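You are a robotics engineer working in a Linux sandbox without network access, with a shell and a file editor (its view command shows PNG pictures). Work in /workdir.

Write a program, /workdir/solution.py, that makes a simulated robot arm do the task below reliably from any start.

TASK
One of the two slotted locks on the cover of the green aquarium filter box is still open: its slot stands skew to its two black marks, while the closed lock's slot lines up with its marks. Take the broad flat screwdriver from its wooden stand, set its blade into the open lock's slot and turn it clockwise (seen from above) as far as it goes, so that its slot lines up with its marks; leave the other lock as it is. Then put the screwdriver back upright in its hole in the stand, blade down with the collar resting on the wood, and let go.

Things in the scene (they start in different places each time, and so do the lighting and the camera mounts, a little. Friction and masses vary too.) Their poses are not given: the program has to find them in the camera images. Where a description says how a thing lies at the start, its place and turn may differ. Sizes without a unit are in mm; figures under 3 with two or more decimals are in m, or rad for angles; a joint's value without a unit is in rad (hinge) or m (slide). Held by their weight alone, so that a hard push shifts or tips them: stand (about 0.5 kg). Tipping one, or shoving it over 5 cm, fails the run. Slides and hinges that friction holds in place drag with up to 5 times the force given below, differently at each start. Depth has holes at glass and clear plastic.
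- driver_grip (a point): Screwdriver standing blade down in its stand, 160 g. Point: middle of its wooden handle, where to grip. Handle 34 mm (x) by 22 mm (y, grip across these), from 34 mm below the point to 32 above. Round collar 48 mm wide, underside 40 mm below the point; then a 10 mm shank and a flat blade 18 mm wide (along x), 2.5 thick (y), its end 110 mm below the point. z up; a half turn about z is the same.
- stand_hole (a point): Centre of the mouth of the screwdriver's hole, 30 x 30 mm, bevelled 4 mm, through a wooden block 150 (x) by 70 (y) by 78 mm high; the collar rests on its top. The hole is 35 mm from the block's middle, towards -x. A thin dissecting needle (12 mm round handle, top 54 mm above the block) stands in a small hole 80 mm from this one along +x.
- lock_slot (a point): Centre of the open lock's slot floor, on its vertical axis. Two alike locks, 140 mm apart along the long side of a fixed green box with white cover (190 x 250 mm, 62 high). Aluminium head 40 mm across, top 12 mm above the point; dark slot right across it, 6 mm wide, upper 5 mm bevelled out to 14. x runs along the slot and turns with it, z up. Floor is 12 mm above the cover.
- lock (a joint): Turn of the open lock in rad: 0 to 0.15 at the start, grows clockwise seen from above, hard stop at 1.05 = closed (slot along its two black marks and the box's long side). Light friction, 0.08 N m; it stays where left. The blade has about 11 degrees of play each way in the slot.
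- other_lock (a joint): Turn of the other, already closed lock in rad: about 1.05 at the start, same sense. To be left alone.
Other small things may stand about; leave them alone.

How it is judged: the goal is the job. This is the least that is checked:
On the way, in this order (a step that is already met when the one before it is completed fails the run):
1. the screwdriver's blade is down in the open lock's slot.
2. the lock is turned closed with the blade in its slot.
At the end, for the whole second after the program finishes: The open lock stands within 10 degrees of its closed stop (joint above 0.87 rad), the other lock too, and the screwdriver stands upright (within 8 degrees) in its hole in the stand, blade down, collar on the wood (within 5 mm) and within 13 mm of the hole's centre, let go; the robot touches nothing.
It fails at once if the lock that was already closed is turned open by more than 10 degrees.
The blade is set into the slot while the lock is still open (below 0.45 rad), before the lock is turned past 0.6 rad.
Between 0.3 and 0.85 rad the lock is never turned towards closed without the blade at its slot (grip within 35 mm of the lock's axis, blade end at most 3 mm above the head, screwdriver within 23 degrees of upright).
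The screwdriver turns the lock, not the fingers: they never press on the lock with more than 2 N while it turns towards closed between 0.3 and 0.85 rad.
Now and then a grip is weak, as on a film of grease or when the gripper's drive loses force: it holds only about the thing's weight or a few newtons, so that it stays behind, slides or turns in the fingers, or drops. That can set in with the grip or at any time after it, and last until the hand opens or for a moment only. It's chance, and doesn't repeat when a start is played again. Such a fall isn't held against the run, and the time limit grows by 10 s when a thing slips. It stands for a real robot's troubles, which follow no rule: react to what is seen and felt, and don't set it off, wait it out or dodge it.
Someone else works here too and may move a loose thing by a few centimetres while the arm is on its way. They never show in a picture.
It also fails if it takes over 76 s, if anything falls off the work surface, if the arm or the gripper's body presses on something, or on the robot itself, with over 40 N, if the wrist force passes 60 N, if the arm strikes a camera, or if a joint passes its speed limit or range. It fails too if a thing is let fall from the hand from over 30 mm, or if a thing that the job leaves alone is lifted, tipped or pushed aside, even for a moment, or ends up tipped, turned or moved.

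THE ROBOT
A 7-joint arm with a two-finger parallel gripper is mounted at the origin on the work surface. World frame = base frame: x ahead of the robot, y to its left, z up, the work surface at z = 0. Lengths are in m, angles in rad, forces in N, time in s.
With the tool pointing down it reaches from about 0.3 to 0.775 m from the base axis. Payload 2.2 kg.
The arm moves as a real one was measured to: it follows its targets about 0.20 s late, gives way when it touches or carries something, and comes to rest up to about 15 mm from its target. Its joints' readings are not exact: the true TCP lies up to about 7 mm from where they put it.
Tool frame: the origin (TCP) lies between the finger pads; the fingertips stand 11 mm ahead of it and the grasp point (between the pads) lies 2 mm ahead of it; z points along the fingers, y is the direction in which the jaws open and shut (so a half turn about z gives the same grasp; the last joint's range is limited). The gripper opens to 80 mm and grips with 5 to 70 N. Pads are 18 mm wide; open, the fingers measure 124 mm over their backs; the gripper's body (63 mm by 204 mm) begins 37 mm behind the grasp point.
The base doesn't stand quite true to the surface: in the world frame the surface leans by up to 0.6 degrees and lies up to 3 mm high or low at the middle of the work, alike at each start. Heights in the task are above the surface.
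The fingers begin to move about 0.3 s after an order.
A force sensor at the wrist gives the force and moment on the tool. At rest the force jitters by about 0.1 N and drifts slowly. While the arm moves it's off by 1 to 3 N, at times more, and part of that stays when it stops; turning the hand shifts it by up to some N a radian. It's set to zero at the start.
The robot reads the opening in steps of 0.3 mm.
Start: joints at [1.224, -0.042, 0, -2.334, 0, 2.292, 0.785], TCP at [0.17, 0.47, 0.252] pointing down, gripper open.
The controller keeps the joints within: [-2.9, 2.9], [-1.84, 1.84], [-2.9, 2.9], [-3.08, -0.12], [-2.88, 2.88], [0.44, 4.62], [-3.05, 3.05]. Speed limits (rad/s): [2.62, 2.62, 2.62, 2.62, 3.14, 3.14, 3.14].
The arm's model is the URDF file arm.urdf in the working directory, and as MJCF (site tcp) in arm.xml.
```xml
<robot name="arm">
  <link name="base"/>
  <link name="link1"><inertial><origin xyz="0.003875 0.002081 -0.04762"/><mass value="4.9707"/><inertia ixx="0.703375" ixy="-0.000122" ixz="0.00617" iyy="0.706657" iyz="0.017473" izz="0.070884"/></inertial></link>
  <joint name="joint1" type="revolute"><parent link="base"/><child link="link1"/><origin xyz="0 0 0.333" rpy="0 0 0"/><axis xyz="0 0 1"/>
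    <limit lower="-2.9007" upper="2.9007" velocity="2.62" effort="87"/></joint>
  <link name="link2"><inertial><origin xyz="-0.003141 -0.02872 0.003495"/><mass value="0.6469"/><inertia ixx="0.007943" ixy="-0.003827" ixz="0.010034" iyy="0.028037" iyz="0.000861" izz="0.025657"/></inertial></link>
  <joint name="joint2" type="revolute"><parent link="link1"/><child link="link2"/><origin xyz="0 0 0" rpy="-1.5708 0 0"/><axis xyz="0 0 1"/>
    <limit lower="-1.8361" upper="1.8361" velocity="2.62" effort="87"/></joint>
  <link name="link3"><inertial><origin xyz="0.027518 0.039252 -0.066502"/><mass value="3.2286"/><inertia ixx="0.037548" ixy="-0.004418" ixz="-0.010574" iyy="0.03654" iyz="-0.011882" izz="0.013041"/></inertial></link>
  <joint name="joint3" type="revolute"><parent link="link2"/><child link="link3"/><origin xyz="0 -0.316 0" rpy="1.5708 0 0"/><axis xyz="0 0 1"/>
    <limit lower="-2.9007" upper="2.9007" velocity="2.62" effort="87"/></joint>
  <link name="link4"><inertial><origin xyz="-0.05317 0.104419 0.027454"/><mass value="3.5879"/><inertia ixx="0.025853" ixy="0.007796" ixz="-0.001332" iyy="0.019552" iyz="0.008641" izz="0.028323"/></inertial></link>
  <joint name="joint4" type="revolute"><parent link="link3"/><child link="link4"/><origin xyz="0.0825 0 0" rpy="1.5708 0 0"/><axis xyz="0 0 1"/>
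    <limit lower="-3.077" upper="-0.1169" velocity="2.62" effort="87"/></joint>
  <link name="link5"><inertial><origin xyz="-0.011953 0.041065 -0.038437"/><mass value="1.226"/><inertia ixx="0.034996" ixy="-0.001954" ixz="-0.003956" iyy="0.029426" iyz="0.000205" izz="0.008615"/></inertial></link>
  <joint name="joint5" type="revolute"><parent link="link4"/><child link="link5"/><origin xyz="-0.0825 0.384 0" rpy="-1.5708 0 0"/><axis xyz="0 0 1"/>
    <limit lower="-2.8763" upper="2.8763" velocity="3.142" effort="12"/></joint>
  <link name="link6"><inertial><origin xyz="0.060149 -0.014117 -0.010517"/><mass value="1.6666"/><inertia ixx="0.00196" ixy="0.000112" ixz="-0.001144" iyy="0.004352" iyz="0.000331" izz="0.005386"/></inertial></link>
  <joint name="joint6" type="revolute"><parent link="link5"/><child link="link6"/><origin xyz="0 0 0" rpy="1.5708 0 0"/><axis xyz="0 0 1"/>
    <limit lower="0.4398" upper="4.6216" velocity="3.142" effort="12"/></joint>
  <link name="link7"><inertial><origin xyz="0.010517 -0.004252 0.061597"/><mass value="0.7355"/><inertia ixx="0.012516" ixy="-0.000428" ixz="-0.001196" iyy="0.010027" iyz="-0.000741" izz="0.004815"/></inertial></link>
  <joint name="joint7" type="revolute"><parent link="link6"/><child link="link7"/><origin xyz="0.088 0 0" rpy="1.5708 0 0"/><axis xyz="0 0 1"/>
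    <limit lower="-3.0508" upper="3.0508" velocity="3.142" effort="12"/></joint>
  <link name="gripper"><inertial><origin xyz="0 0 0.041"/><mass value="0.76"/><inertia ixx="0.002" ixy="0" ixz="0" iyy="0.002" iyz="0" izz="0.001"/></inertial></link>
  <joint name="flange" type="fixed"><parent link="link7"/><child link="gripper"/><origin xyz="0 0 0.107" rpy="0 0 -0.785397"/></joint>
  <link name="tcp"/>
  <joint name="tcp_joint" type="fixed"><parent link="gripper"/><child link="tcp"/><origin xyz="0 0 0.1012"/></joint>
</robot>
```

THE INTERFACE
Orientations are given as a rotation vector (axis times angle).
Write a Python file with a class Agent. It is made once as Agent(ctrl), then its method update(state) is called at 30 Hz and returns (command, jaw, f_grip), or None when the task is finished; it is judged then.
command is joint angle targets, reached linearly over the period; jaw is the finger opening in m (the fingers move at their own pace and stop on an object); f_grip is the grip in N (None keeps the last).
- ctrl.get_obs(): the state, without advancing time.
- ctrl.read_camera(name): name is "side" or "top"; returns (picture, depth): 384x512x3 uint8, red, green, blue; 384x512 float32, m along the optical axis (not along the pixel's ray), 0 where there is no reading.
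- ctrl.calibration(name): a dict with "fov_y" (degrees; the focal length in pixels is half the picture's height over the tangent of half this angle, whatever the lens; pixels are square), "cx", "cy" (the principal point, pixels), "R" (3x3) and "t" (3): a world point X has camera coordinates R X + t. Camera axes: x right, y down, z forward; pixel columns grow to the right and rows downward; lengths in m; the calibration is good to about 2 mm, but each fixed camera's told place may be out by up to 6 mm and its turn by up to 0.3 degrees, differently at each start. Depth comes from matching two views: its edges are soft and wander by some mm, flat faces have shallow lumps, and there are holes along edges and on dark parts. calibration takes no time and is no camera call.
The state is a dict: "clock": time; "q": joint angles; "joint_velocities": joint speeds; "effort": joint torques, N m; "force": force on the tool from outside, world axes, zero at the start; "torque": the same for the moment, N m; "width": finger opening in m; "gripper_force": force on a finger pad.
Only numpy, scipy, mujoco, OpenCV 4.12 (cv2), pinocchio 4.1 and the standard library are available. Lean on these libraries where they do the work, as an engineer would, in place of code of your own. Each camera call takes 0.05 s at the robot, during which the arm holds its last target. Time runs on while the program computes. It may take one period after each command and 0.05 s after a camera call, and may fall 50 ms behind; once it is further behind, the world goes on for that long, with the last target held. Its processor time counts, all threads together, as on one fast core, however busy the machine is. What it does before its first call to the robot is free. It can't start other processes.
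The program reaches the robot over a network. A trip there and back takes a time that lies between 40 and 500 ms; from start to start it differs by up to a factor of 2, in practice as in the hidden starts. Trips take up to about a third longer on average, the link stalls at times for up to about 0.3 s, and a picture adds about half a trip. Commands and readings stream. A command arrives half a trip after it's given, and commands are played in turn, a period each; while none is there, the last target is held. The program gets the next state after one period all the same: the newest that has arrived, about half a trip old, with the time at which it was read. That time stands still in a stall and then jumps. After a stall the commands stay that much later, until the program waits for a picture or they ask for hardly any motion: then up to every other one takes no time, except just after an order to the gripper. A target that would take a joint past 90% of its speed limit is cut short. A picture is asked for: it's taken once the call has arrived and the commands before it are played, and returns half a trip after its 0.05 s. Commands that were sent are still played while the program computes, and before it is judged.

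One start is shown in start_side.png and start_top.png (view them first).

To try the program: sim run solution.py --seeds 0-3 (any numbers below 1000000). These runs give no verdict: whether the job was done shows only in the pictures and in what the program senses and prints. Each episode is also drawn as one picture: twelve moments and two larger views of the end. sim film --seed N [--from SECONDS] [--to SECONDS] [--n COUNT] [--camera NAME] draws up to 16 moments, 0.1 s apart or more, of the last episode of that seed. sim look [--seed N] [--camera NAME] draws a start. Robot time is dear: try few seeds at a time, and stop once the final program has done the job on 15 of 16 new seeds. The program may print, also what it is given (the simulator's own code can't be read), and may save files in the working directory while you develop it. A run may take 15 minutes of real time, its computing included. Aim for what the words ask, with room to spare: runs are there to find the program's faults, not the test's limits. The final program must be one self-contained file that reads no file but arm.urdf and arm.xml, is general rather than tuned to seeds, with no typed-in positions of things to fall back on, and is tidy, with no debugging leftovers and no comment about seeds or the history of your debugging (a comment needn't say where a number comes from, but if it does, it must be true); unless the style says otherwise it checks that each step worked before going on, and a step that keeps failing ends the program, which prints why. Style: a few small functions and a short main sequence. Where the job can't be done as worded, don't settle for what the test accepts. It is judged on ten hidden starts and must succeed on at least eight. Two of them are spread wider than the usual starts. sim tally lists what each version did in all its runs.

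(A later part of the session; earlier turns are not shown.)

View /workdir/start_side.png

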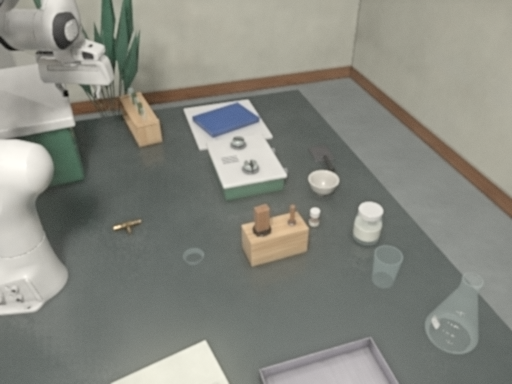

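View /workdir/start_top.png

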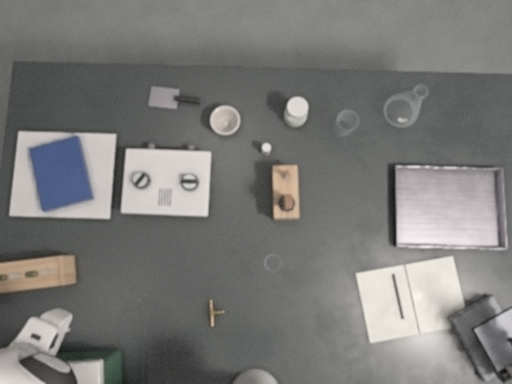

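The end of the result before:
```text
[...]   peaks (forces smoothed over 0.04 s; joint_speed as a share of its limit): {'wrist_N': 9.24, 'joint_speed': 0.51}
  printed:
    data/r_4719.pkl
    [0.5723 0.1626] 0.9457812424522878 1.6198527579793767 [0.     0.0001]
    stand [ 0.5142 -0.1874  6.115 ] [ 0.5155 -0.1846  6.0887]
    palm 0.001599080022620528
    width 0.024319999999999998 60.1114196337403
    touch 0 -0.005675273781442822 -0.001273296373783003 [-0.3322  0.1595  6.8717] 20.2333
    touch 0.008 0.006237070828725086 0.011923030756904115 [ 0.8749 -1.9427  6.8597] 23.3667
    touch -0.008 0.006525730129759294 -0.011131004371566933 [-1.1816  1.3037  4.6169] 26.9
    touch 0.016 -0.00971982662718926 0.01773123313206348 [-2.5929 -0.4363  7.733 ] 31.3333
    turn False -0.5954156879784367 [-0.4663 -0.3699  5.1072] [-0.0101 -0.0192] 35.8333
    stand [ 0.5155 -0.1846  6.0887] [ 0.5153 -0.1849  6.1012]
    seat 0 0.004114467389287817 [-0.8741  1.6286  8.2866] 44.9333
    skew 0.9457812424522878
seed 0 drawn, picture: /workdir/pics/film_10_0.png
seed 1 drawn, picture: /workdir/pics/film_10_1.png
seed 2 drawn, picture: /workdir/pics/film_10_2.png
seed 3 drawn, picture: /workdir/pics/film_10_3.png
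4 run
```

```bash
cd /workdir; cat > lg.py <<'E'
import pickle,sys
exec(open('solution.py').read())
np.set_printoptions(precision=2,suppress=True,linewidth=200)
log,pics=pickle.load(open('data/r_%s.pkl'%sys.argv[1],'rb'));a=Arm(log[0])
t0,t1,k=float(sys.argv[2]),float(sys.argv[3]),int(sys.argv[4])
for i,s in enumerate(log):
    if t0<=s['clock']<=t1 and i%k==0:
        a.state=s;p=a.tip();y=a.true_yaw();tl=np.degrees(a.frame(s['q']).rotation[:2,2]);a.state={'q':s['cmd']};pc=a.tip()
        print('%.2f'%s['clock'],s['tag'][-28:],(p*1e3).round(1),((pc-p)*1e3).round(1),'%.1f'%np.degrees(y),tl.round(1),s['force'].round(1),s['torque'],'%.1f %.0f'%(s['width']*1e3,s['gripper_force']))
E
python lg.py 4714 2 14 5; echo; python lg.py 4719 8 21 6; echo; python lg.py 4718 17 37 6
```

View /workdir/pics/film_10_0.png

```text
2.08 take/hover_over_stand/move [274.6 282.6 132.2] [  72.6 -161.2   -5.9] 55.4 [-0.6 -0.4] [-0.2  0.6 -0.3] [ 0.07  0.01 -0.  ] 79.9 0
2.26 take/hover_over_stand/move [309.4 206.5 129.3] [  73.6 -159.1   -6.6] 50.0 [-0.5 -0.1] [0.7 1.2 1.2] [ 0.05 -0.02  0.01] 79.9 0
2.42 take/hover_over_stand/move [342.3 133.3 126.7] [  73.7 -157.6   -8.5] 44.8 [-0.   0.2] [ 0.5  0.6 -1.3] [-0.   -0.02 -0.  ] 79.9 0
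2.58 take/hover_over_stand/move [371.7  62.4 126.8] [  73.2 -151.9  -13.1] 39.7 [1.2 0.4] [-0.2 -0.1  0.1] [-0.03  0.01 -0.01] 79.9 0
2.75 take/hover_over_stand/move [398.9  -9.  127. ] [  60.5 -133.6  -20.4] 34.6 [2.  0.1] [ 0.7  0.9 -1.4] [-0.05  0.06 -0.  ] 80.1 0
2.92 take/hover_over_stand/move [425.1 -73.2 125.8] [  55.8 -114.6  -22.1] 29.8 [ 2.  -0.2] [ 1.6 -0.1  0.1] [-0.03  0.02 -0.01] 80.1 0
3.08 take/hover_over_stand/move [ 446.3 -128.4  118.5] [ 50.5 -93.1 -17.1] 25.6 [ 1.1 -0.3] [0.9 1.  0.5] [-0.05  0.03 -0.01] 80.1 0
3.26 take/hover_over_stand/move [ 468.7 -176.9  111.5] [ 38.5 -66.6 -11.6] 22.0 [ 0.6 -0.2] [ 1.1 -0.2 -0.1] [-0.05  0.   -0.01] 79.9 0
3.42 take/hover_over_stand/move [ 486.4 -212.4  106.5] [ 26.2 -42.5  -7.4] 19.4 [ 0.2 -0.2] [-0.1 -0.9  0.2] [-0.09 -0.02 -0.  ] 79.9 0
3.59 take/hover_over_stand/move [ 499.2 -236.7  102.6] [ 15.2 -21.9  -3.7] 17.6 [-0.  -0.1] [ 0.3 -0.2 -0.4] [-0.07 -0.03 -0.  ] 79.9 0
3.75 take/hover_over_stand/wait [ 506.9 -250.   100. ] [ 8.3 -8.5 -1. ] 16.7 [-0.2 -0. ] [ 0.3 -0.4 -0.8] [-0.06 -0.02  0.  ] 79.9 0
3.92 take/move [ 511.2 -255.8   98.5] [8.1 0.6 1.6] 16.4 [-0.3  0. ] [-0.1 -0.1 -0.4] [-0.03 -0.    0.  ] 79.9 0
4.46 take/move [ 515.8 -255.1  100. ] [ 8.7 -0.7 -8.5] 16.6 [-0.3  0.1] [ 0.1 -0.2 -0.5] [-0.03  0.   -0.01] 79.9 0
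4.64 take/move [ 516.7 -255.1  100.2] [  7.5   3.3 -21.2] 16.6 [-0.3  0.1] [ 0.2 -0.4 -0.4] [-0.02  0.03 -0.  ] 79.9 0
4.80 take/move [ 518.1 -254.3   96.6] [  6.6   3.5 -21.2] 16.6 [-0.2  0.1] [-0.2 -0.2 -0. ] [-0.02  0.02  0.  ] 79.9 0
4.97 take/settle/wait [ 519.7 -252.    85. ] [ 7.9 -2.4 -5.1] 16.7 [-0.4  0.2] [ 0.1 -0.6 -0.6] [-0.03 -0.01  0.  ] 79.9 0
5.12 take/settle/wait [ 520.4 -250.5   77.8] [ 0.2 -6.5  3.8] 16.8 [-0.5  0.3] [-0.3 -0.1 -0.8] [-0.01 -0.01  0.  ] 79.9 0
5.30 take/settle [ 521.7 -251.1   77.7] [ -1.3 -11.2   9.3] 16.8 [-0.4  0.2] [ 0.5 -0.2 -0.5] [-0.02 -0.01 -0.  ] 79.9 0
5.46 take/settle [ 522.7 -252.6   79.2] [ -0.4 -11.7  15.1] 16.7 [-0.3  0.2] [-0.1 -0.2 -0.1] [ 0.01 -0.01 -0.01] 79.9 0
5.62 take/settle [ 522.8 -257.3   81.2] [-2.8 -5.3 13.7] 16.3 [-0.1  0.1] [-0.3  0.1 -0.4] [-0.02  0.01 -0.01] 79.9 0
5.80 take/settle [ 525.5 -261.1   85.9] [-3.3  2.9  5.5] 16.1 [ 0.3 -0.1] [ 0.4 -0.2 -0.3] [-0.03  0.   -0.  ] 79.9 0
5.97 take/settle [ 525.2 -261.2   89.2] [2.  7.3 1.8] 16.1 [ 0.3 -0.1] [ 0.3 -0.3  0.4] [-0.01  0.02 -0.01] 79.9 0
6.13 take/settle [ 525.3 -260.6   88.9] [1.2 9.3 0.2] 16.2 [ 0.3 -0.1] [-0.2 -0.4 -0.5] [-0.04  0.03 -0.  ] 79.9 0
6.30 take/settle [ 527.7 -257.3   88.8] [-3.   7.  -1.6] 16.6 [ 0.4 -0.2] [-0.1 -0.4 -0.1] [-0.01  0.01 -0.  ] 79.9 0
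6.47 take/press [ 528.3 -253.3   86.9] [-12.7   1.  -16.2] 16.9 [ 0.4 -0.2] [-0.   0.3  0.3] [ 0.01  0.01 -0.  ] 79.9 0
6.62 take/press [ 527.1 -252.2   84.7] [-16.1  -5.6 -21.8] 16.9 [ 0.4 -0.2] [-0.2 -0.1  0.1] [-0.01  0.02 -0.  ] 79.9 0
6.79 take/press [ 520.9 -250.1   78.4] [-10.8  -8.8 -23. ] 16.8 [-0.1  0.1] [-0.  -0.1 -0. ] [ 0.02  0.02 -0.  ] 79.9 0
6.97 take/press [ 512.6 -252.1   67.1] [  9.1 -12.9 -11.2] 16.3 [-0.5  0.3] [-0.1 -0.   0.2] [-0.02  0.02  0.  ] 79.9 0
7.13 take/press [ 510.7 -254.6   60.2] [ 14.7  -8.  -11.7] 16.1 [-0.4  0.2] [-0.2  0.1  0.3] [-0.01  0.   -0.01] 79.9 0
7.30 take/press [ 515.  -257.2   57.4] [ 15.2   0.4 -16.5] 16.1 [ 0.4 -0.2] [ 0.3 -0.6 -0.2] [-0.04 -0.   -0.01] 79.9 0
7.46 take/press [ 516.8 -258.    53.3] [ 15.4   3.1 -20. ] 16.1 [ 0.6 -0.3] [ 0.1 -0.1  0. ] [-0.04  0.02 -0.  ] 79.9 0
7.63 take/press [ 519.8 -255.3   45.7] [ 13.2   1.  -17.4] 16.5 [ 0.6 -0.3] [ 0.  -0.  -0.3] [-0.01  0.02 -0.  ] 79.9 0
7.81 take/press [ 522.9 -251.6   37.3] [  8.6  -6.  -12.4] 16.8 [ 0.6 -0.2] [ 0.6  0.2 -0.4] [ 0. -0.  0.] 79.9 0
7.97 take/press [ 524. -251.   31.] [  2.4 -12.8 -10.6] 16.9 [ 0.5 -0.2] [-0.2 -0.5 -0.3] [-0.02  0.03 -0.  ] 79.9 0
8.13 take/press [ 524.3 -251.4   27.5] [ -2.5 -13.2 -12.8] 16.9 [ 0.5 -0.2] [ 0.4  0.  -0.2] [ 0.01 -0.02 -0.  ] 79.9 0
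8.31 take/press [ 522.  -254.5   23.9] [ -3.2  -9.4 -14.2] 16.5 [ 0.4 -0.2] [-0.1 -0.3  0.2] [-0.01  0.02  0.  ] 79.9 0
8.47 take/press [ 518.4 -257.9   19. ] [  3.7  -4.1 -11.4] 16.2 [ 0.1 -0. ] [ 0.1 -0.5  0.2] [-0.04  0.   -0.01] 79.9 0
8.62 take/press [ 516.7 -258.3   14.2] [14.8  0.4 -6. ] 16.1 [-0.1  0.1] [ 0.1 -1.  -0.6] [-0.03  0.01 -0.  ] 79.9 0
8.80 take/press [ 518.1 -258.8   12.6] [15.   3.  -7.7] 16.1 [ 0.1 -0. ] [ 0.2 -0.2  0.5] [-0.03  0.05 -0.01] 79.9 0
8.97 take/press [ 521.9 -257.1   12.6] [ 10.1   3.  -12. ] 16.4 [ 0.5 -0.2] [-0.7 -1.4  2. ] [-0.1   0.07 -0.  ] 79.9 0
9.14 take/press [ 525.8 -254.4   12.5] [  5.5   0.2 -15.7] 16.8 [ 0.8 -0.3] [-0.4 -0.5  3.9] [-0.14  0.16 -0.01] 79.9 0
9.31 take/press [ 526.4 -254.3   12.5] [  3.7  -0.4 -16.1] 16.8 [ 0.8 -0.4] [-1.4 -0.6  6.6] [-0.1   0.31 -0.02] 79.9 0
9.45 take/press [ 526.8 -254.4   12.4] [  0.8  -0.1 -16.1] 16.8 [ 0.9 -0.4] [-0.4 -0.1  7. ] [-0.06  0.15 -0.  ] 79.9 0
9.62 take/press [ 527.  -254.5   12.4] [ -1.8   0.3 -16.2] 16.8 [ 0.9 -0.4] [-1.8  0.2  7.9] [-0.01  0.41 -0.02] 79.9 0
9.81 take/relax/move [ 527.  -254.5   12.4] [-3.4  3.5 -7.7] 16.8 [ 0.9 -0.4] [-2.  -0.2  7.7] [-0.02  0.42 -0.02] 79.9 0
9.97 take/relax/move [ 527.  -254.5   12.4] [4.4 2.8 3.4] 16.8 [ 0.9 -0.4] [-2.1 -0.1  7.9] [-0.02  0.42 -0.03] 79.9 0
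10.12 take/relax/move [ 527.  -254.5   12.5] [6.4 3.1 7.5] 16.8 [ 0.9 -0.4] [-0.8  0.   3.3] [-0.    0.2  -0.01] 79.9 0
10.30 take/set_jaw [ 527.5 -253.2   13.2] [6.  1.8 6.8] 16.9 [ 0.8 -0.3] [ 0.1 -0.6 -0.1] [-0.01  0.03 -0.  ] 79.9 0
10.47 take/set_jaw [ 530.8 -252.1   16.3] [2.6 0.7 3.7] 16.9 [ 0.7 -0.3] [ 0.8  0.5 -0.1] [ 0.01 -0.   -0.  ] 79.9 0
10.64 take/set_jaw [ 532.5 -252.1   17.9] [1.  0.7 2.2] 16.9 [ 0.7 -0.3] [ 0.2 -0.5 -0.1] [-0.01  0.01  0.  ] 79.9 0
10.81 take/set_jaw [ 532.4 -252.    17.9] [1.1 0.6 2.1] 16.9 [ 0.7 -0.3] [ 0.1 -0.2  0.2] [-0.    0.03  0.  ] 68.4 0
10.97 take/set_jaw [ 532.4 -252.    17.9] [1.1 0.6 2.2] 16.9 [ 0.7 -0.3] [ 0.1 -0.   0.1] [-0.    0.02  0.  ] 52.7 0
11.13 take/set_jaw [ 532.4 -252.    17.9] [1.1 0.6 2.1] 16.9 [ 0.7 -0.3] [ 0.4 -0.7 -0.3] [-0.07 -0.02  0.  ] 36.1 0
11.30 take/set_jaw [ 532.4 -252.    17.9] [1.1 0.6 2.1] 16.9 [ 0.7 -0.3] [ 0.1 -0.2  0. ] [-0.04  0.    0.01] 21.8 69
11.47 take/rise/move [ 532.4 -252.    18. ] [1.  0.6 2.3] 16.9 [ 0.7 -0.3] [-0.3 -0.8 -1.5] [-0.24  0.12  0.08] 21.5 52
11.63 take/rise/move [ 532.3 -251.9   17.9] [ 0.7  0.7 10.5] 16.9 [ 0.7 -0.3] [-0.1 -0.  -0.2] [-0.01  0.01 -0.  ] 22.0 3
11.81 take/rise/move [ 532.3 -251.9   17.9] [ 0.7  0.8 35.1] 16.9 [ 0.7 -0.3] [-0.  -0.  -0.7] [-0.02  0.01 -0.  ] 22.0 3
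11.96 take/rise/move [ 532.6 -252.1   20.3] [-0.2  1.2 68.6] 16.9 [ 0.5 -0.2] [ 0.7  0.1 -1.7] [ 0.03  0.03 -0.01] 22.0 3
12.13 take/rise/move [ 534.3 -252.9   37.8] [-2.5  2.3 86.9] 16.9 [ 0.3 -0.1] [ 0.2 -0.1 -2.1] [ 0.03  0.03 -0.01] 22.0 3

8.09 take/press [ 480.5 -177.8   15.5] [  7.8 -11.1  -9. ] -9.7 [ 0.3 -0.1] [-0.1 -0.4 -0.3] [-0.01  0.01 -0.01] 79.9 0
8.30 take/press [ 481.2 -181.3   12.9] [  7.2  -2.8 -11.2] -10.0 [ 0.5 -0.2] [-0.3 -0.3 -0. ] [-0.  0.  0.] 79.9 0
8.50 take/press [ 482.7 -182.2   12.1] [  4.    3.6 -16.1] -10.0 [ 0.7 -0.3] [-1.4 -0.1  3.2] [ 0.04  0.22 -0.01] 79.9 0
8.70 take/press [ 483.1 -182.1   12. ] [  3.1   3.3 -17. ] -10.0 [ 0.8 -0.3] [-1.9 -1.2  7. ] [-0.19  0.37  0.  ] 79.9 0
8.90 take/press [ 484.2 -181.9   12. ] [ -3.   2. -17.] -9.9 [ 0.9 -0.3] [-2.4 -1.1  8.6] [-0.18  0.48  0.  ] 79.9 0
9.10 take/relax/move [ 484.4 -181.9   12. ] [ -4.1   0.8 -15.9] -9.9 [ 1.  -0.3] [-2.  -0.7  8.2] [-0.13  0.44  0.01] 79.9 0
9.30 take/relax/move [ 484.4 -181.9   12. ] [-1.  -5.  -0.7] -9.9 [ 1.  -0.3] [-2.  -0.8  8.5] [-0.16  0.42  0.01] 79.9 0
9.50 take/relax/move [ 484.6 -182.    12.2] [ 1.  -7.   7.4] -9.9 [ 1.  -0.4] [-0.8 -0.2  3. ] [ 0.   0.2 -0. ] 79.9 0
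9.70 take/set_jaw [ 484.4 -182.4   13.2] [ 1.2 -6.7  6.6] -9.9 [ 0.7 -0.2] [-0.6 -0.3 -0.5] [ 0.01  0.03 -0.01] 79.9 0
9.89 take/set_jaw [ 486.7 -184.2   15.9] [-1.1 -4.9  4. ] -10.0 [ 0.7 -0.2] [ 0.1 -0.6 -0.3] [-0.01 -0.01 -0.  ] 79.9 0
10.10 take/set_jaw [ 487.  -184.5   16.3] [-1.4 -4.6  3.5] -10.0 [ 0.6 -0.2] [ 0.1 -0.1 -0.3] [ 0.01  0.01 -0.  ] 73.0 0
10.30 take/set_jaw [ 487.  -184.5   16.3] [-1.4 -4.6  3.5] -10.0 [ 0.6 -0.2] [-0.2 -0.4 -0.2] [0.01 0.01 0.  ] 53.5 0
10.49 take/set_jaw [ 486.9 -184.5   16.3] [-1.4 -4.6  3.5] -10.0 [ 0.6 -0.2] [-0.4 -0.4 -0.1] [ 0.01  0.01 -0.  ] 34.3 0
10.70 take/set_jaw [ 486.9 -184.6   16.3] [-1.3 -4.5  3.5] -10.0 [ 0.6 -0.2] [ 0.1 -0.6 -0.6] [-0.08 -0.02  0.01] 24.3 60
10.89 take/rise/move [ 486.9 -184.6   16.3] [-1.7 -4.3  6.8] -10.0 [ 0.6 -0.2] [ 0.1 -0.5 -0.7] [-0.06 -0.02  0.01] 24.3 60
11.08 take/rise/move [ 486.9 -184.6   16.3] [-1.7 -4.3 30.5] -10.0 [ 0.6 -0.2] [ 0.2 -0.4 -1.1] [-0.1  -0.01  0.01] 24.3 60
11.30 take/rise/move [ 486.1 -184.4   19.5] [-1.7 -4.3 69.2] -10.0 [ 0.2 -0.1] [-0.3 -0.7 -3.5] [-0.01 -0.01 -0.  ] 24.3 60
11.49 take/rise/move [ 487.2 -184.7   36.9] [-3.5 -3.6 93.8] -10.0 [-0.1  0. ] [-0.8 -0.4 -3.7] [-0.01 -0.01  0.  ] 24.3 60
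11.68 take/rise/move [ 489.4 -185.6   76. ] [-6.1 -2.6 78.1] -10.0 [-0.1  0.1] [ 0.2 -0.2 -2.8] [-0.02 -0.03 -0.  ] 24.3 60
11.90 set_blade/move [ 489.3 -185.6  125.1] [-6.1 -2.5 32.5] -10.0 [ 0.2 -0.1] [ 0.8 -0.1 -0.9] [-0.01 -0.01  0.01] 24.3 60
12.10 set_blade/move [ 487.1 -184.8  148.9] [-1.6  8.7  6.5] -10.0 [ 0.5 -0.2] [-0.4 -0.5 -1.1] [-0.    0.02  0.01] 24.3 60
12.30 set_blade/move [ 485.9 -183.9  151.5] [-0.9 21.5 -1.5] -9.5 [ 0.4 -0.1] [-0.5 -1.  -2. ] [-0.09  0.02 -0.01] 24.3 60
12.50 set_blade/move [ 486.8 -174.5  149.9] [ 9.3 36.3  1.3] -6.4 [ 0.1 -0. ] [ 0.4 -0.9 -1.9] [-0.06 -0.   -0.01] 24.3 60
12.70 set_blade/move [ 489.5 -156.1  146.9] [20.4 55.7  3. ] 1.1 [-0.3  0.1] [-0.2 -0.  -2.9] [-0.09  0.03 -0.02] 24.3 60
12.90 set_blade/move [ 498.4 -126.4  147. ] [19.9 75.3 -0.7] 14.4 [-0.2  0.1] [ 1.1 -0.5 -2.6] [-0.11 -0.01 -0.02] 24.3 60
13.10 set_blade/move [507.9 -83.  146.4] [19.3 85.3 -1.8] 33.2 [-0.2  0. ] [-0.2 -1.3 -2.3] [-0.09 -0.02 -0.02] 24.3 60
13.30 set_blade/move [514.1 -32.1 142.6] [25.9 86.5  1.5] 55.1 [-0.6  0. ] [-1.8 -2.  -2.5] [-0.06  0.01 -0.01] 24.3 60
13.49 set_blade/move [524.5  17.6 141.6] [26.7 82.1  1.9] 77.8 [-0.4  0. ] [ 1.8  0.5 -2.8] [-0.05 -0.03  0.  ] 24.3 60
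13.69 set_blade/move [535.9  68.1 141.8] [23.8 66.1  1.3] 100.8 [-0.3  0. ] [-1.1 -0.5 -2.2] [-0.01 -0.03  0.01] 24.3 60
13.90 set_blade/move [546.  112.1 141.3] [18.9 43.1  1.6] 121.1 [-0.3 -0. ] [-0.3 -0.2 -3. ] [-0.   -0.03  0.02] 24.3 60
14.10 set_blade/move [553.8 142.1 140. ] [13.3 21.7  2.7] 135.3 [-0.5 -0. ] [-1.2  0.8 -2.1] [ 0.01 -0.04  0.02] 24.3 60
14.30 set_blade/move [559.2 158.8 138.8] [8.5 6.2 3.8] 143.6 [-0.6 -0.1] [ 0.2  0.8 -2.3] [-0.01 -0.05  0.02] 24.3 60
14.48 set_blade/move [561.9 163.9 138. ] [  8.6   1.9 -13.7] 146.6 [-0.7 -0.1] [-0.3  0.4 -2.7] [-0.03 -0.04  0.01] 24.3 60
14.70 set_blade/move [563.7 164.5 134.9] [  6.5   1.2 -32.8] 147.4 [-0.6 -0.1] [-1.   0.3 -1.4] [-0.05 -0.01  0.01] 24.3 60
14.90 set_blade/settle/wait [565.4 165.1 116.3] [  7.5  -0.1 -15.1] 147.5 [-0.7 -0.1] [-0.9 -0.8 -2.5] [-0.07 -0.05  0.  ] 24.3 60
14.93 set_blade/settle/wait [565.3 165.1 112.2] [10.3 -0.7 -8.3] 147.5 [-0.7 -0.1] [-0.8 -0.5 -2.1] [-0.06 -0.06  0.  ] 24.3 60
15.30 set_blade/settle [565.3 165.1  94.2] [ 7.  -9.  11.7] 147.5 [-1.  -0.2] [-0.2 -0.2 -2.2] [-0.06 -0.05  0.01] 24.3 60
15.50 set_blade/settle [567.8 165.1  96. ] [  7.5 -12.5  13.2] 147.4 [-0.8 -0.1] [ 0.3  0.2 -2.2] [-0.04 -0.07  0.01] 24.3 60
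15.70 set_blade/settle [569.5 160.5  97.4] [ 7.9 -7.3 17.4] 147.0 [-0.8 -0.2] [ 0.8 -0.3 -2.6] [-0.05 -0.05 -0.  ] 24.3 60
15.90 set_blade/settle [572.9 155.1 100.3] [ 4.4  9.  22.8] 146.6 [-0.8 -0.2] [-0.8 -0.5 -2.4] [-0.1  -0.05  0.01] 24.3 60
16.10 set_blade/settle [576.2 155.1 104.4] [ 0.2 13.6 24. ] 146.6 [-0.6 -0.1] [-0.4 -0.3 -3. ] [-0.09 -0.05  0.01] 24.3 60
16.30 set_blade/settle [579.  159.7 110.9] [-5.6 10.7 11.6] 146.9 [-0.2 -0. ] [-0.1 -0.6 -1.8] [-0.09 -0.04  0.01] 24.3 60
16.87 set_blade/move [577.1 169.3 117.5] [-0.8  1.6  3.3] 147.4 [0.1 0.1] [-0.6 -0.2 -2.6] [-0.07 -0.02  0.01] 24.3 60
17.07 set_blade/move [577.  169.3 117.2] [ -5.    0.4 -15. ] 147.4 [0.1 0.1] [-0.4  0.  -2.1] [-0.07 -0.04  0.01] 24.3 60
17.27 set_blade/move [571.5 167.7 110.4] [  0.4   1.9 -13.5] 147.4 [-0.5 -0.1] [ 0.1 -0.7 -2.9] [-0.07 -0.01  0.01] 24.3 60
17.47 set_blade/settle/wait [568.2 166.7  98.4] [10.  -2.2  2.6] 147.4 [-0.9 -0.2] [-0.1 -0.5 -3.1] [-0.06 -0.05  0.01] 24.3 60
17.67 set_blade/settle/wait [568.6 166.7  94.9] [12.6 -8.2  8.8] 147.4 [-0.9 -0.2] [ 0.  -0.3 -1.9] [-0.03 -0.03  0.01] 24.3 60
17.87 set_blade/settle [572.7 162.9  96.8] [ 8.8 -5.3  6.3] 146.9 [-0.5 -0.1] [-0.6  0.6 -2.3] [-0.06 -0.06  0.  ] 24.3 60
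18.07 set_blade/settle [574.8 158.7  97.5] [4.7 4.3 1.7] 146.6 [-0.4 -0.1] [-0.3 -0.9 -2.2] [-0.1  -0.05  0.01] 24.3 60
18.27 set_blade/settle [574.9 158.5  97.5] [-1.8 10.8 -2.4] 146.6 [-0.4 -0.1] [ 0.1 -0.4 -2.1] [-0.07 -0.07  0.01] 24.3 60
18.47 set_blade/settle [573.2 161.9  96.3] [-0.8  8.4 -1.7] 146.9 [-0.5 -0.1] [-0.3 -0.2 -2.4] [-0.08 -0.05  0.  ] 24.3 60
18.67 set_blade/press [570.  166.8  94. ] [ 3.9 -1.6 -3.7] 147.3 [-0.8 -0.2] [-0.5  0.6 -2.4] [-0.03 -0.04  0.01] 24.3 60
18.87 set_blade/press [569.2 167.3  92.4] [  7.4 -10.   -6.1] 147.4 [-0.9 -0.2] [-0.3  0.1 -1.9] [-0.05 -0.05  0.  ] 24.3 60
19.07 set_blade/press [570.6 164.   88.8] [ 7.1 -7.8 -6.4] 147.0 [-0.8 -0.2] [ 0.7  1.3 -0.9] [ 0.47 -0.17  0.01] 24.3 60
19.27 set_blade/press [574.2 161.6  86. ] [ 2.7 -4.4 -7.7] 146.8 [-0.4 -0.1] [ 0.2  1.3 -0.9] [ 0.44 -0.3   0.02] 24.3 60
19.47 set_blade/press [575.  161.2  82.2] [ 0.1 -0.5 -7.8] 146.7 [-0.4 -0.1] [ 0.8  1.2 -1.8] [ 0.34 -0.32  0.01] 24.3 60
19.67 set_blade/press [575.7 161.4  81.7] [ -0.9  -0.  -10.7] 146.7 [-0.2 -0. ] [0.1 0.2 1.5] [ 0.07 -0.13  0.01] 24.3 60
19.87 set_blade/press [576.  161.5  81.6] [ -1.3  -0.1 -11.2] 146.7 [-0.2 -0. ] [-0.1 -0.2  3.9] [-0.08 -0.02  0.01] 24.3 60
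20.06 set_blade/press [576.3 161.6  81.5] [ -1.6  -0.2 -11.2] 146.7 [-0.1  0. ] [-0.3 -0.1  4.8] [-0.17  0.02  0.01] 24.3 60
20.27 set_blade/rise/move [576.3 161.6  81.6] [-2.6 -0.5 -9.4] 146.7 [-0.1  0. ] [-0.5 -0.4  4.7] [-0.17  0.02  0.01] 24.3 60
20.47 set_blade/rise/move [576.3 161.6  81.5] [ 1.   0.5 17.4] 146.7 [-0.1  0. ] [-0.3 -0.3  4.7] [-0.17  0.02  0.01] 24.3 60
20.67 set_blade/rise/move [576.7 161.7  82.4] [ 0.4  0.3 28.9] 146.7 [-0.  0.] [-0.4 -0.4 -2.5] [-0.06 -0.01  0.01] 24.3 60
20.86 set_blade/move [577.4 161.9  91. ] [-2.5 -2.6 18.2] 146.7 [0.1 0.1] [-0.  -0.5 -2.4] [-0.06 -0.01  0.01] 24.3 60

17.02 set_blade/move [542.9 335.4 114.6] [ -3.1  -5.5 -15. ] 127.7 [0.2 0.2] [ 0.5 -0.3 -2.2] [-0.08 -0.01 -0.01] 21.8 54
17.19 set_blade/move [542.8 335.1 114.2] [ -3.1  -5.3 -19.9] 127.7 [0.2 0.2] [ 0.1 -0.  -1.8] [-0.02 -0.04  0.  ] 21.8 54
17.42 set_blade/settle/wait [536.6 331.  103.4] [ 3.4  4.4 -7.1] 127.6 [-0.6 -0.3] [-0.1  0.  -2.2] [-0.05 -0.   -0.01] 21.8 54
17.62 set_blade/settle/wait [534.8 329.9  93.2] [ 1.8 11.5  7. ] 127.6 [-0.8 -0.4] [ 0.4 -0.3 -1.6] [ 0.04 -0.11  0.  ] 21.8 54
17.82 set_blade/settle [536.8 331.4  92.9] [-4.9 10.6  7.5] 127.7 [-0.4 -0.2] [ 0.1 -0.4 -2.2] [-0.07 -0.03 -0.01] 21.8 54
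18.02 set_blade/settle [534.7 335.8  93.8] [-2.1  6.4  8.3] 128.1 [-0.4 -0.2] [-0.1 -0.8 -1.6] [-0.03 -0.01  0.  ] 21.8 54
18.22 set_blade/settle [531.2 338.7  93.7] [ 6.8 -3.4  9.1] 128.4 [-0.6 -0.4] [ 0.2  0.2 -1.6] [-0.01 -0.02  0.  ] 21.8 54
18.42 set_blade/settle [531.5 339.4  94.9] [10.5 -8.6  8.8] 128.4 [-0.6 -0.4] [-0.2 -0.  -1.8] [-0.03 -0.04  0.  ] 21.8 54
18.62 set_blade/settle [533.9 336.9  96.1] [ 9.8 -7.2  8.1] 128.1 [-0.6 -0.4] [-0.7  0.2 -2.1] [ 0.   -0.02  0.01] 21.8 54
18.82 set_blade/settle [538.4 331.1  97.5] [3.8 2.  6.6] 127.6 [-0.6 -0.3] [ 0.4  0.3 -1.8] [-0.05 -0.06  0.01] 21.8 54
18.97 set_blade/press [539.8 329.7  98.4] [ 5.8 16.7  2.8] 127.5 [-0.6 -0.3] [ 0.1  0.5 -2.1] [-0.05 -0.05  0.01] 21.8 54
19.21 set_blade/press [540.  330.3  99.1] [-0.3 14.5 -7.2] 127.6 [-0.6 -0.3] [-0.2  0.2 -1.9] [-0.06 -0.04  0.  ] 21.8 54
19.42 set_blade/press [540.3 334.8 100.3] [ -2.   10.8 -12.7] 127.9 [-0.3 -0.1] [ 0.2 -0.4 -2.3] [-0.04 -0.06 -0.01] 21.8 54
19.62 set_blade/press [537.3 338.6  96.6] [  1.3   4.8 -13. ] 128.3 [-0.4 -0.2] [-0.7 -0.3 -1.6] [-0.01 -0.04  0.  ] 21.8 54
19.81 set_blade/press [535.  339.   89.5] [ 7.  -1.8 -9.9] 128.3 [-0.8 -0.5] [-0.5 -0.3 -2. ] [-0.15  0.11  0.  ] 21.8 54
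20.02 set_blade/press [534.7 339.2  84.6] [10.2 -6.7 -9. ] 128.4 [-0.9 -0.5] [-0.7 -0.7 -1.7] [-0.16  0.13 -0.  ] 21.8 54
20.23 set_blade/press [535.2 339.   83.9] [  9.4  -7.1 -12.3] 128.3 [-0.9 -0.5] [-1.6 -0.   1.1] [-0.18  0.44  0.  ] 21.8 54
20.43 set_blade/press [538.2 335.1  83.6] [  6.4  -2.2 -11.2] 127.9 [-0.8 -0.4] [-1.7 -0.8  3.4] [-0.24  0.46  0.02] 21.8 54
20.62 set_blade/press [540.4 332.1  82.8] [ 5.2  1.7 -6. ] 127.6 [-0.6 -0.3] [-1.4 -0.7  4.5] [-0.32  0.48  0.03] 21.8 54
20.81 set_blade/press [540.5 332.   81.6] [ 6.1  2.7 -0.2] 127.6 [-0.5 -0.3] [-2.  -0.9  4.5] [-0.34  0.5   0.03] 21.8 54
21.02 turn_lock [540.8 332.2  81.6] [5.8 2.6 2.1] 127.6 [-0.5 -0.2] [-2.1 -1.2  3.6] [-0.47  0.66  0.04] 21.8 54
21.23 turn_lock [541.  332.3  81.7] [4.4 2.3 2.1] 127.6 [-0.4 -0.2] [-2.9 -1.5  2.6] [-0.56  0.78  0.05] 21.8 54
21.42 turn_lock [541.1 332.3  81.7] [2.7 2.1 2. ] 124.6 [-0.4 -0.2] [-2.9 -1.5  2. ] [-0.67  0.97  0.06] 21.8 54
21.62 turn_lock [540.7 332.1  81.7] [1.5 1.5 2. ] 118.6 [-0.4 -0.2] [-3.5 -1.6  2.3] [-0.61  0.98  0.05] 21.8 54
21.81 turn_lock [540.2 331.8  81.6] [0.  1.4 2.1] 113.1 [-0.4 -0.2] [-2.7 -1.8  1.7] [-0.45  0.88  0.25] 21.8 54
22.02 turn_lock [540.1 331.7  81.6] [-0.7  0.2  2.1] 107.0 [-0.3 -0.1] [-1.8 -2.   2. ] [-0.32  0.77  0.33] 21.8 54
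22.22 turn_lock [539.8 331.6  81.6] [-1.3  0.   2.1] 100.8 [-0.1 -0. ] [-1.3 -0.7  1.9] [-0.23  0.62  0.33] 21.8 54
22.41 turn_lock [539.5 331.4  81.6] [-1.6  0.   2.1] 94.7 [0.  0.1] [-1.5 -1.4  1.9] [-0.13  0.51  0.32] 21.8 54
22.62 turn_lock [539.3 331.2  81.6] [-1.9 -0.   2.1] 88.1 [0.1 0.1] [-1.2 -0.7  1.6] [-0.09  0.41  0.32] 21.8 54
22.82 turn_lock [539.1 331.1  81.6] [-2.2  0.2  2.1] 81.9 [0.2 0.2] [-0.7 -0.1  1.6] [-0.07  0.34  0.33] 21.8 54
23.02 turn_lock [539.  331.   81.6] [-2.4  0.5  2.1] 75.3 [0.2 0.2] [-1.2 -0.6  1.7] [-0.05  0.29  0.33] 21.8 54
23.22 turn_lock [538.8 331.   81.6] [-2.5  0.6  2.1] 69.5 [0.3 0.2] [-0.4 -0.1  1.2] [-0.04  0.26  0.32] 21.8 54
23.42 turn_lock [538.8 330.9  81.5] [-2.5  0.7  2.1] 66.1 [0.3 0.2] [-0.9 -0.1  1.3] [-0.02  0.24  0.31] 21.8 54
23.62 turn_lock [538.7 330.9  81.5] [-2.5  0.7  2.1] 63.5 [0.3 0.3] [-0.5  0.1  0.9] [0.   0.22 0.32] 21.8 54
23.82 turn_lock [538.6 330.8  81.5] [-2.4  0.7  2.1] 61.3 [0.3 0.3] [-0.8 -0.5  1.6] [-0.01  0.2   0.31] 21.8 54
24.01 turn_lock [538.6 330.8  81.5] [-2.4  0.7  2.1] 59.1 [0.3 0.3] [-0.6 -0.2  0.8] [0.   0.22 0.32] 21.8 54
24.23 turn_lock [538.7 330.9  81.6] [-2.6  0.6  2.1] 56.8 [0.4 0.3] [-0.  -0.   1.4] [0.07 0.18 0.47] 21.8 54
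24.40 turn_lock [538.8 331.1  81.6] [-2.6  0.5  2.1] 55.0 [0.4 0.3] [-0.5 -0.4  0.7] [0.09 0.15 0.53] 21.8 54
24.62 turn_lock [539.  331.5  81.6] [-2.8  0.1  2. ] 52.7 [0.4 0.3] [ 0.3 -0.2  0.6] [0.02 0.02 0.68] 21.8 70
24.82 turn_lock/move [539.  331.4  81.6] [-2.6 -0.7  3.5] 50.8 [0.4 0.3] [-0.1 -0.4  0.6] [-0.09 -0.06  0.91] 21.8 70
25.02 turn_lock/move [538.9 331.4  81.6] [-2.7 -6.4 -1.2] 49.1 [0.4 0.3] [ 0.4 -0.4  0.5] [-0.18 -0.09  1.12] 21.8 71
25.22 turn_lock/move [539.1 331.5  81.6] [ 3.8 -5.4  5.6] 47.7 [0.5 0.3] [0.6 0.2 0.1] [ 0.02 -0.08  1.1 ] 21.8 71
25.43 turn_lock/rise/move [538.4 331.1  81.6] [ 6.  -4.7  7.4] 50.0 [0.3 0.2] [1.4 1.6 0.9] [ 0.35 -0.4   0.57] 21.8 70
25.62 turn_lock/rise/move [537.8 330.3  81.7] [10.7 -1.4 31.8] 56.6 [-0.   0.1] [ 0.5  2.3 -3.9] [ 0.73 -0.27  0.12] 21.8 69
25.82 turn_lock/rise/move [538.3 328.6  83.2] [ 9.8  0.  60.7] 61.3 [-0.5 -0.2] [-0.4  0.4 -2.1] [0.12 0.18 0.01] 21.8 69
26.01 turn_lock/rise/move [540.1 328.7  88.2] [ 7.6 -0.3 81.1] 62.3 [-0.6 -0.3] [-1.5 -0.1 -2.4] [-0.03  0.39  0.04] 21.8 69
26.22 t_back/hover_over_stand/move [547.3 331.5 112.1] [ 0.2 -3.2 61.7] 62.5 [0.1 0.1] [-0.1  0.4 -2.9] [ 0.01 -0.04 -0.  ] 21.8 69
26.37 t_back/hover_over_stand/move [548.7 332.  137.5] [ 2.5 -7.6 30.9] 62.5 [0.2 0.2] [-0.  -0.1 -2.6] [ 0.   -0.03 -0.01] 21.8 69
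26.61 t_back/hover_over_stand/move [548.  331.6 166. ] [  1.8 -34.7   2.1] 62.5 [0.5 0.3] [ 0.2 -0.1 -0.9] [-0.02 -0.   -0.02] 21.8 69
26.82 t_back/hover_over_stand/move [546.6 329.6 165.9] [  0.6 -86.6   1.5] 62.4 [0.3 0.2] [-0.8 -0.1 -1.4] [ 0.    0.06 -0.01] 21.8 69
27.01 t_back/hover_over_stand/move [550.4 318.4 162.2] [  -6.9 -151.2    4.4] 61.2 [0.2 0.1] [-0.6  1.5 -2.4] [ 0.13 -0.01 -0.  ] 21.8 69
27.23 t_back/hover_over_stand/move [555.7 277.5 157.8] [ -16.4 -197.3    7.8] 57.4 [ 0.1 -0. ] [ 1.4  0.3 -4.1] [ 0.15 -0.03  0.  ] 21.8 69
27.41 t_back/hover_over_stand/move [557.5 216.6 157.4] [ -22.3 -221.2    7.5] 52.0 [-0.1 -0.1] [-1.7  0.7 -1.8] [ 0.09 -0.05 -0.02] 21.8 69
27.62 t_back/hover_over_stand/move [554.  127.9 158.1] [ -18.9 -202.5    2.6] 44.7 [-0.2 -0.1] [-0.6 -1.  -3.4] [ 0.03 -0.05 -0.  ] 21.8 69
27.82 t_back/hover_over_stand/move [546.3  36.8 158.4] [ -24.  -154.5   -1. ] 37.1 [-0.1 -0. ] [-0.5 -2.2 -2.7] [-0.06 -0.03 -0.  ] 21.8 69
28.02 t_back/hover_over_stand/move [537.9 -43.4 158.2] [-16.6 -93.3  -1.1] 30.2 [-0.1 -0. ] [ 0.7 -1.2 -2.1] [-0.11 -0.03 -0.  ] 21.8 69
28.21 t_back/hover_over_stand/wait [529.8 -99.2 157.3] [ -8.6 -39.8  -0.1] 25.2 [-0.2  0. ] [ 0.1 -2.  -1.4] [-0.18 -0.05 -0.  ] 21.8 69
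28.36 put_back/move [ 522.8 -125.1  154.9] [  0.7 -16.   -3.9] 22.7 [-0.6  0.1] [-0.3 -1.7 -1. ] [-0.16  0.01 -0.01] 21.8 69
29.09 put_back/move [ 520.1 -138.1  150.3] [  2.8  -2.8 -14.4] 21.3 [-0.7  0.2] [-0.1 -0.2 -2.3] [-0.01 -0.04 -0.  ] 21.8 69
29.31 put_back/move [ 520.1 -138.1  148.5] [  2.3  -2.8 -39. ] 21.3 [-0.7  0.1] [-0.2 -0.2 -1.5] [-0.01 -0.03 -0.01] 21.8 69
29.48 put_back/settle/wait [ 520.3 -138.2  136.3] [  2.   -2.8 -33.1] 21.3 [-0.5  0.1] [ 1.  -0.4 -0.8] [-0.02 -0.04 -0.  ] 21.8 69
29.71 put_back/settle/wait [ 518.3 -137.8  106.8] [ 6.1 -3.2 -2.7] 21.3 [-0.8  0.2] [-1.  -0.1 -2.4] [-0.01 -0.03 -0.01] 21.8 69
29.89 put_back/settle [ 518.3 -137.8   98.9] [ 8.1 -2.7  9.6] 21.3 [-1.   0.2] [-0.6 -0.5 -2.6] [-0.01 -0.06 -0.01] 21.8 69
30.10 put_back/settle [ 520.  -138.2   99.4] [ 2.7 -0.6 13. ] 21.3 [-0.7  0.1] [-0.3 -0.4 -2.3] [-0.01 -0.01 -0.01] 21.8 69
30.30 put_back/settle [ 522.3 -138.5  101.1] [-0.4  0.7 15.6] 21.4 [-0.5  0.1] [ 0.2 -0.  -1.9] [-0.02 -0.06 -0.  ] 21.8 69
30.49 put_back/settle [ 523.5 -138.3  102.8] [-5.2  1.3 11.1] 21.4 [-0.4  0.1] [-0.3 -0.6 -2.1] [-0.01 -0.04 -0.01] 21.8 69
30.63 put_back/settle [ 524.1 -138.1  104.9] [ 0.  -1.3 10.4] 21.5 [-0.3  0. ] [-0.7 -0.5 -2. ] [-0.01 -0.03 -0.  ] 21.8 69
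30.91 put_back/settle [ 524.  -137.9  106.4] [ 2.  -2.3  9.4] 21.5 [-0.3  0. ] [-0.1 -0.4 -2.2] [-0.01 -0.02 -0.  ] 21.8 69
31.08 put_back/press [ 524.  -137.9  106.4] [-2.6 -2.9 -0.8] 21.5 [-0.3  0. ] [ 0.1 -0.3 -2.2] [-0.01 -0.02 -0.01] 21.8 69
31.30 put_back/press [ 525.  -138.2  107.6] [ -7.3  -2.  -15.8] 21.5 [-0.1 -0. ] [ 0.2 -0.5 -1.9] [-0.01 -0.02 -0.  ] 21.8 69
31.51 put_back/press [ 522.9 -137.9  105.6] [ -7.1  -2.  -22.7] 21.4 [-0.2  0. ] [ 0.2 -0.3 -1.6] [-0.01 -0.03 -0.01] 21.8 69
31.70 put_back/press [ 516.2 -136.6   94.4] [  0.1  -3.5 -20.3] 21.4 [-0.7  0.1] [-0.1 -0.2 -1.8] [-0.01 -0.02 -0.01] 21.8 69
31.90 put_back/press [ 513.6 -136.1   84.3] [ 12.7  -6.5 -13.2] 21.4 [-0.8  0.2] [-0.3 -0.2 -1.9] [-0.02 -0.03 -0.  ] 21.8 69
32.10 put_back/press [ 513.3 -136.1   76.1] [ 17.9  -7.4 -12.2] 21.4 [-0.8  0.1] [-0.6 -0.5 -2.4] [-0.   -0.01 -0.  ] 21.8 69
32.31 put_back/press [ 518.  -137.4   70.2] [ 14.9  -6.  -15.4] 21.4 [-0.1 -0. ] [-0.4 -0.3 -1.4] [-0.1   0.24  0.01] 21.8 69
32.48 put_back/press [ 519.  -138.3   65.7] [ 12.5  -3.6 -21.4] 21.3 [ 0.1 -0.1] [-1.7 -0.7 -1.2] [-0.14  0.33 -0.01] 21.8 69
32.70 put_back/press [ 520.1 -138.8   56.2] [  6.1  -0.1 -24.7] 21.3 [ 0.1 -0.1] [-1.6 -0.6 -1.6] [-0.14  0.33  0.01] 21.8 69
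32.89 put_back/press [ 519.9 -138.7   46.5] [  3.8   2.7 -21.7] 21.3 [-0.1 -0.1] [-1.4 -0.5 -2. ] [-0.11  0.23 -0.  ] 21.8 69
33.11 put_back/press [ 518.8 -137.9   34.1] [  6.3   3.3 -12.8] 21.4 [-0.4  0. ] [-0.4 -0.4 -2.4] [-0.01 -0.03 -0.01] 21.8 69
33.30 put_back/press [ 517.7 -135.9   25.3] [14.7 -1.3 -3.5] 21.5 [-0.7  0.1] [ 0.  -0.2 -2.3] [-0.01 -0.04 -0.01] 21.8 69
33.50 put_back/press [ 518.  -134.7   21. ] [17.5 -7.2 -1.2] 21.6 [-0.7  0.2] [-0.8 -0.2 -1.7] [-0.05  0.09 -0.  ] 21.8 69
33.68 put_back/press [ 519.5 -135.    20. ] [ 15.8 -10.5  -4.3] 21.6 [-0.4  0.1] [-1.8 -0.8 -2. ] [-0.08  0.38  0.01] 21.8 69
33.90 put_back/press [ 523.  -136.    19.7] [  7.5  -9.1 -10.7] 21.6 [ 0. -0.] [-1.5 -0.7 -1.6] [-0.08  0.32  0.  ] 21.8 69
34.11 put_back/press [ 524.6 -138.4   17.3] [ -2.9  -4.8 -16.9] 21.4 [ 0.2 -0.1] [-0.7  0.   0.7] [-0.03  0.42  0.  ] 21.8 69
34.28 put_back/press [ 524.8 -138.9   17.1] [ -3.2  -4.2 -17.9] 21.4 [ 0.2 -0.1] [-0.6  0.8  4.8] [ 0.15  0.32 -0.03] 21.8 69
34.47 put_back/press [ 524.8 -138.9   16.9] [ -3.   -3.2 -17.6] 21.4 [ 0.2 -0.1] [0.2 1.4 7.8] [ 0.28  0.23 -0.04] 21.8 69
34.70 put_back/relax/move [ 524.9 -138.9   16.8] [ -2.3  -1.1 -16.7] 21.4 [ 0.2 -0.1] [-0.2  1.7  8.2] [ 0.37  0.29 -0.06] 21.8 69
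34.90 put_back/relax/move [ 524.9 -138.9   16.8] [ 4.6 -4.5  6. ] 21.4 [ 0.2 -0.1] [-0.3  1.4  8.2] [ 0.31  0.31 -0.05] 21.8 69
35.08 put_back/relax/move [ 524.9 -138.9   16.9] [ 6.6 -7.  16.2] 21.4 [ 0.2 -0.1] [-0.5  0.9  8. ] [ 0.19  0.35 -0.04] 21.8 69
35.29 put_back/set_jaw [ 525.2 -139.1   17.5] [ 6.4 -6.8 15.9] 21.4 [ 0.2 -0. ] [-1.5 -0.5 -2.4] [-0.11  0.38  0.01] 21.8 69
35.50 put_back/set_jaw [ 527.8 -141.    21.1] [ 3.8 -5.  12.3] 21.2 [ 0. -0.] [-1.   0.  -2.2] [-0.02  0.26 -0.01] 21.8 69
35.70 put_back/set_jaw [ 529.6 -141.6   23. ] [ 2.  -4.4 10.4] 21.2 [ 0.1 -0. ] [-0.6 -0.2 -2.2] [-0.02  0.23  0.02] 22.0 12
35.90 put_back/set_jaw [ 533.1 -142.5   26.3] [-1.5 -3.4  7.1] 21.2 [ 0.5 -0.1] [ 0.2 -0.4 -0.1] [-0.    0.   -0.01] 38.9 0
36.10 put_back/set_jaw [ 533.9 -142.8   27.6] [-2.4 -3.2  5.8] 21.2 [ 0.6 -0.2] [ 0.1  0.  -0.2] [ 0.    0.02 -0.  ] 58.9 0
36.30 put_back/rise/move [ 534.  -142.7   27.6] [-2.4 -3.2  6.8] 21.2 [ 0.6 -0.2] [-0.2 -0.2 -0.3] [-0.01  0.02 -0.  ] 77.8 0
36.51 put_back/rise/move [ 533.9 -142.7   27.6] [-2.7 -3.1 24.5] 21.2 [ 0.6 -0.2] [-0.3 -0.  -0.2] [ 0.    0.02 -0.01] 79.9 0
36.71 put_back/rise/move [ 533.7 -142.7   29.4] [-3.1 -3.  60.2] 21.2 [ 0.5 -0.1] [-0.  -0.2 -0.6] [-0.    0.02  0.  ] 79.9 0
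36.90 put_back/rise/move [ 534.6 -142.9   46.2] [-4.6 -2.6 78.8] 21.2 [ 0.3 -0.1] [-0.3 -0.1 -1.4] [0.01 0.03 0.  ] 79.9 0
```

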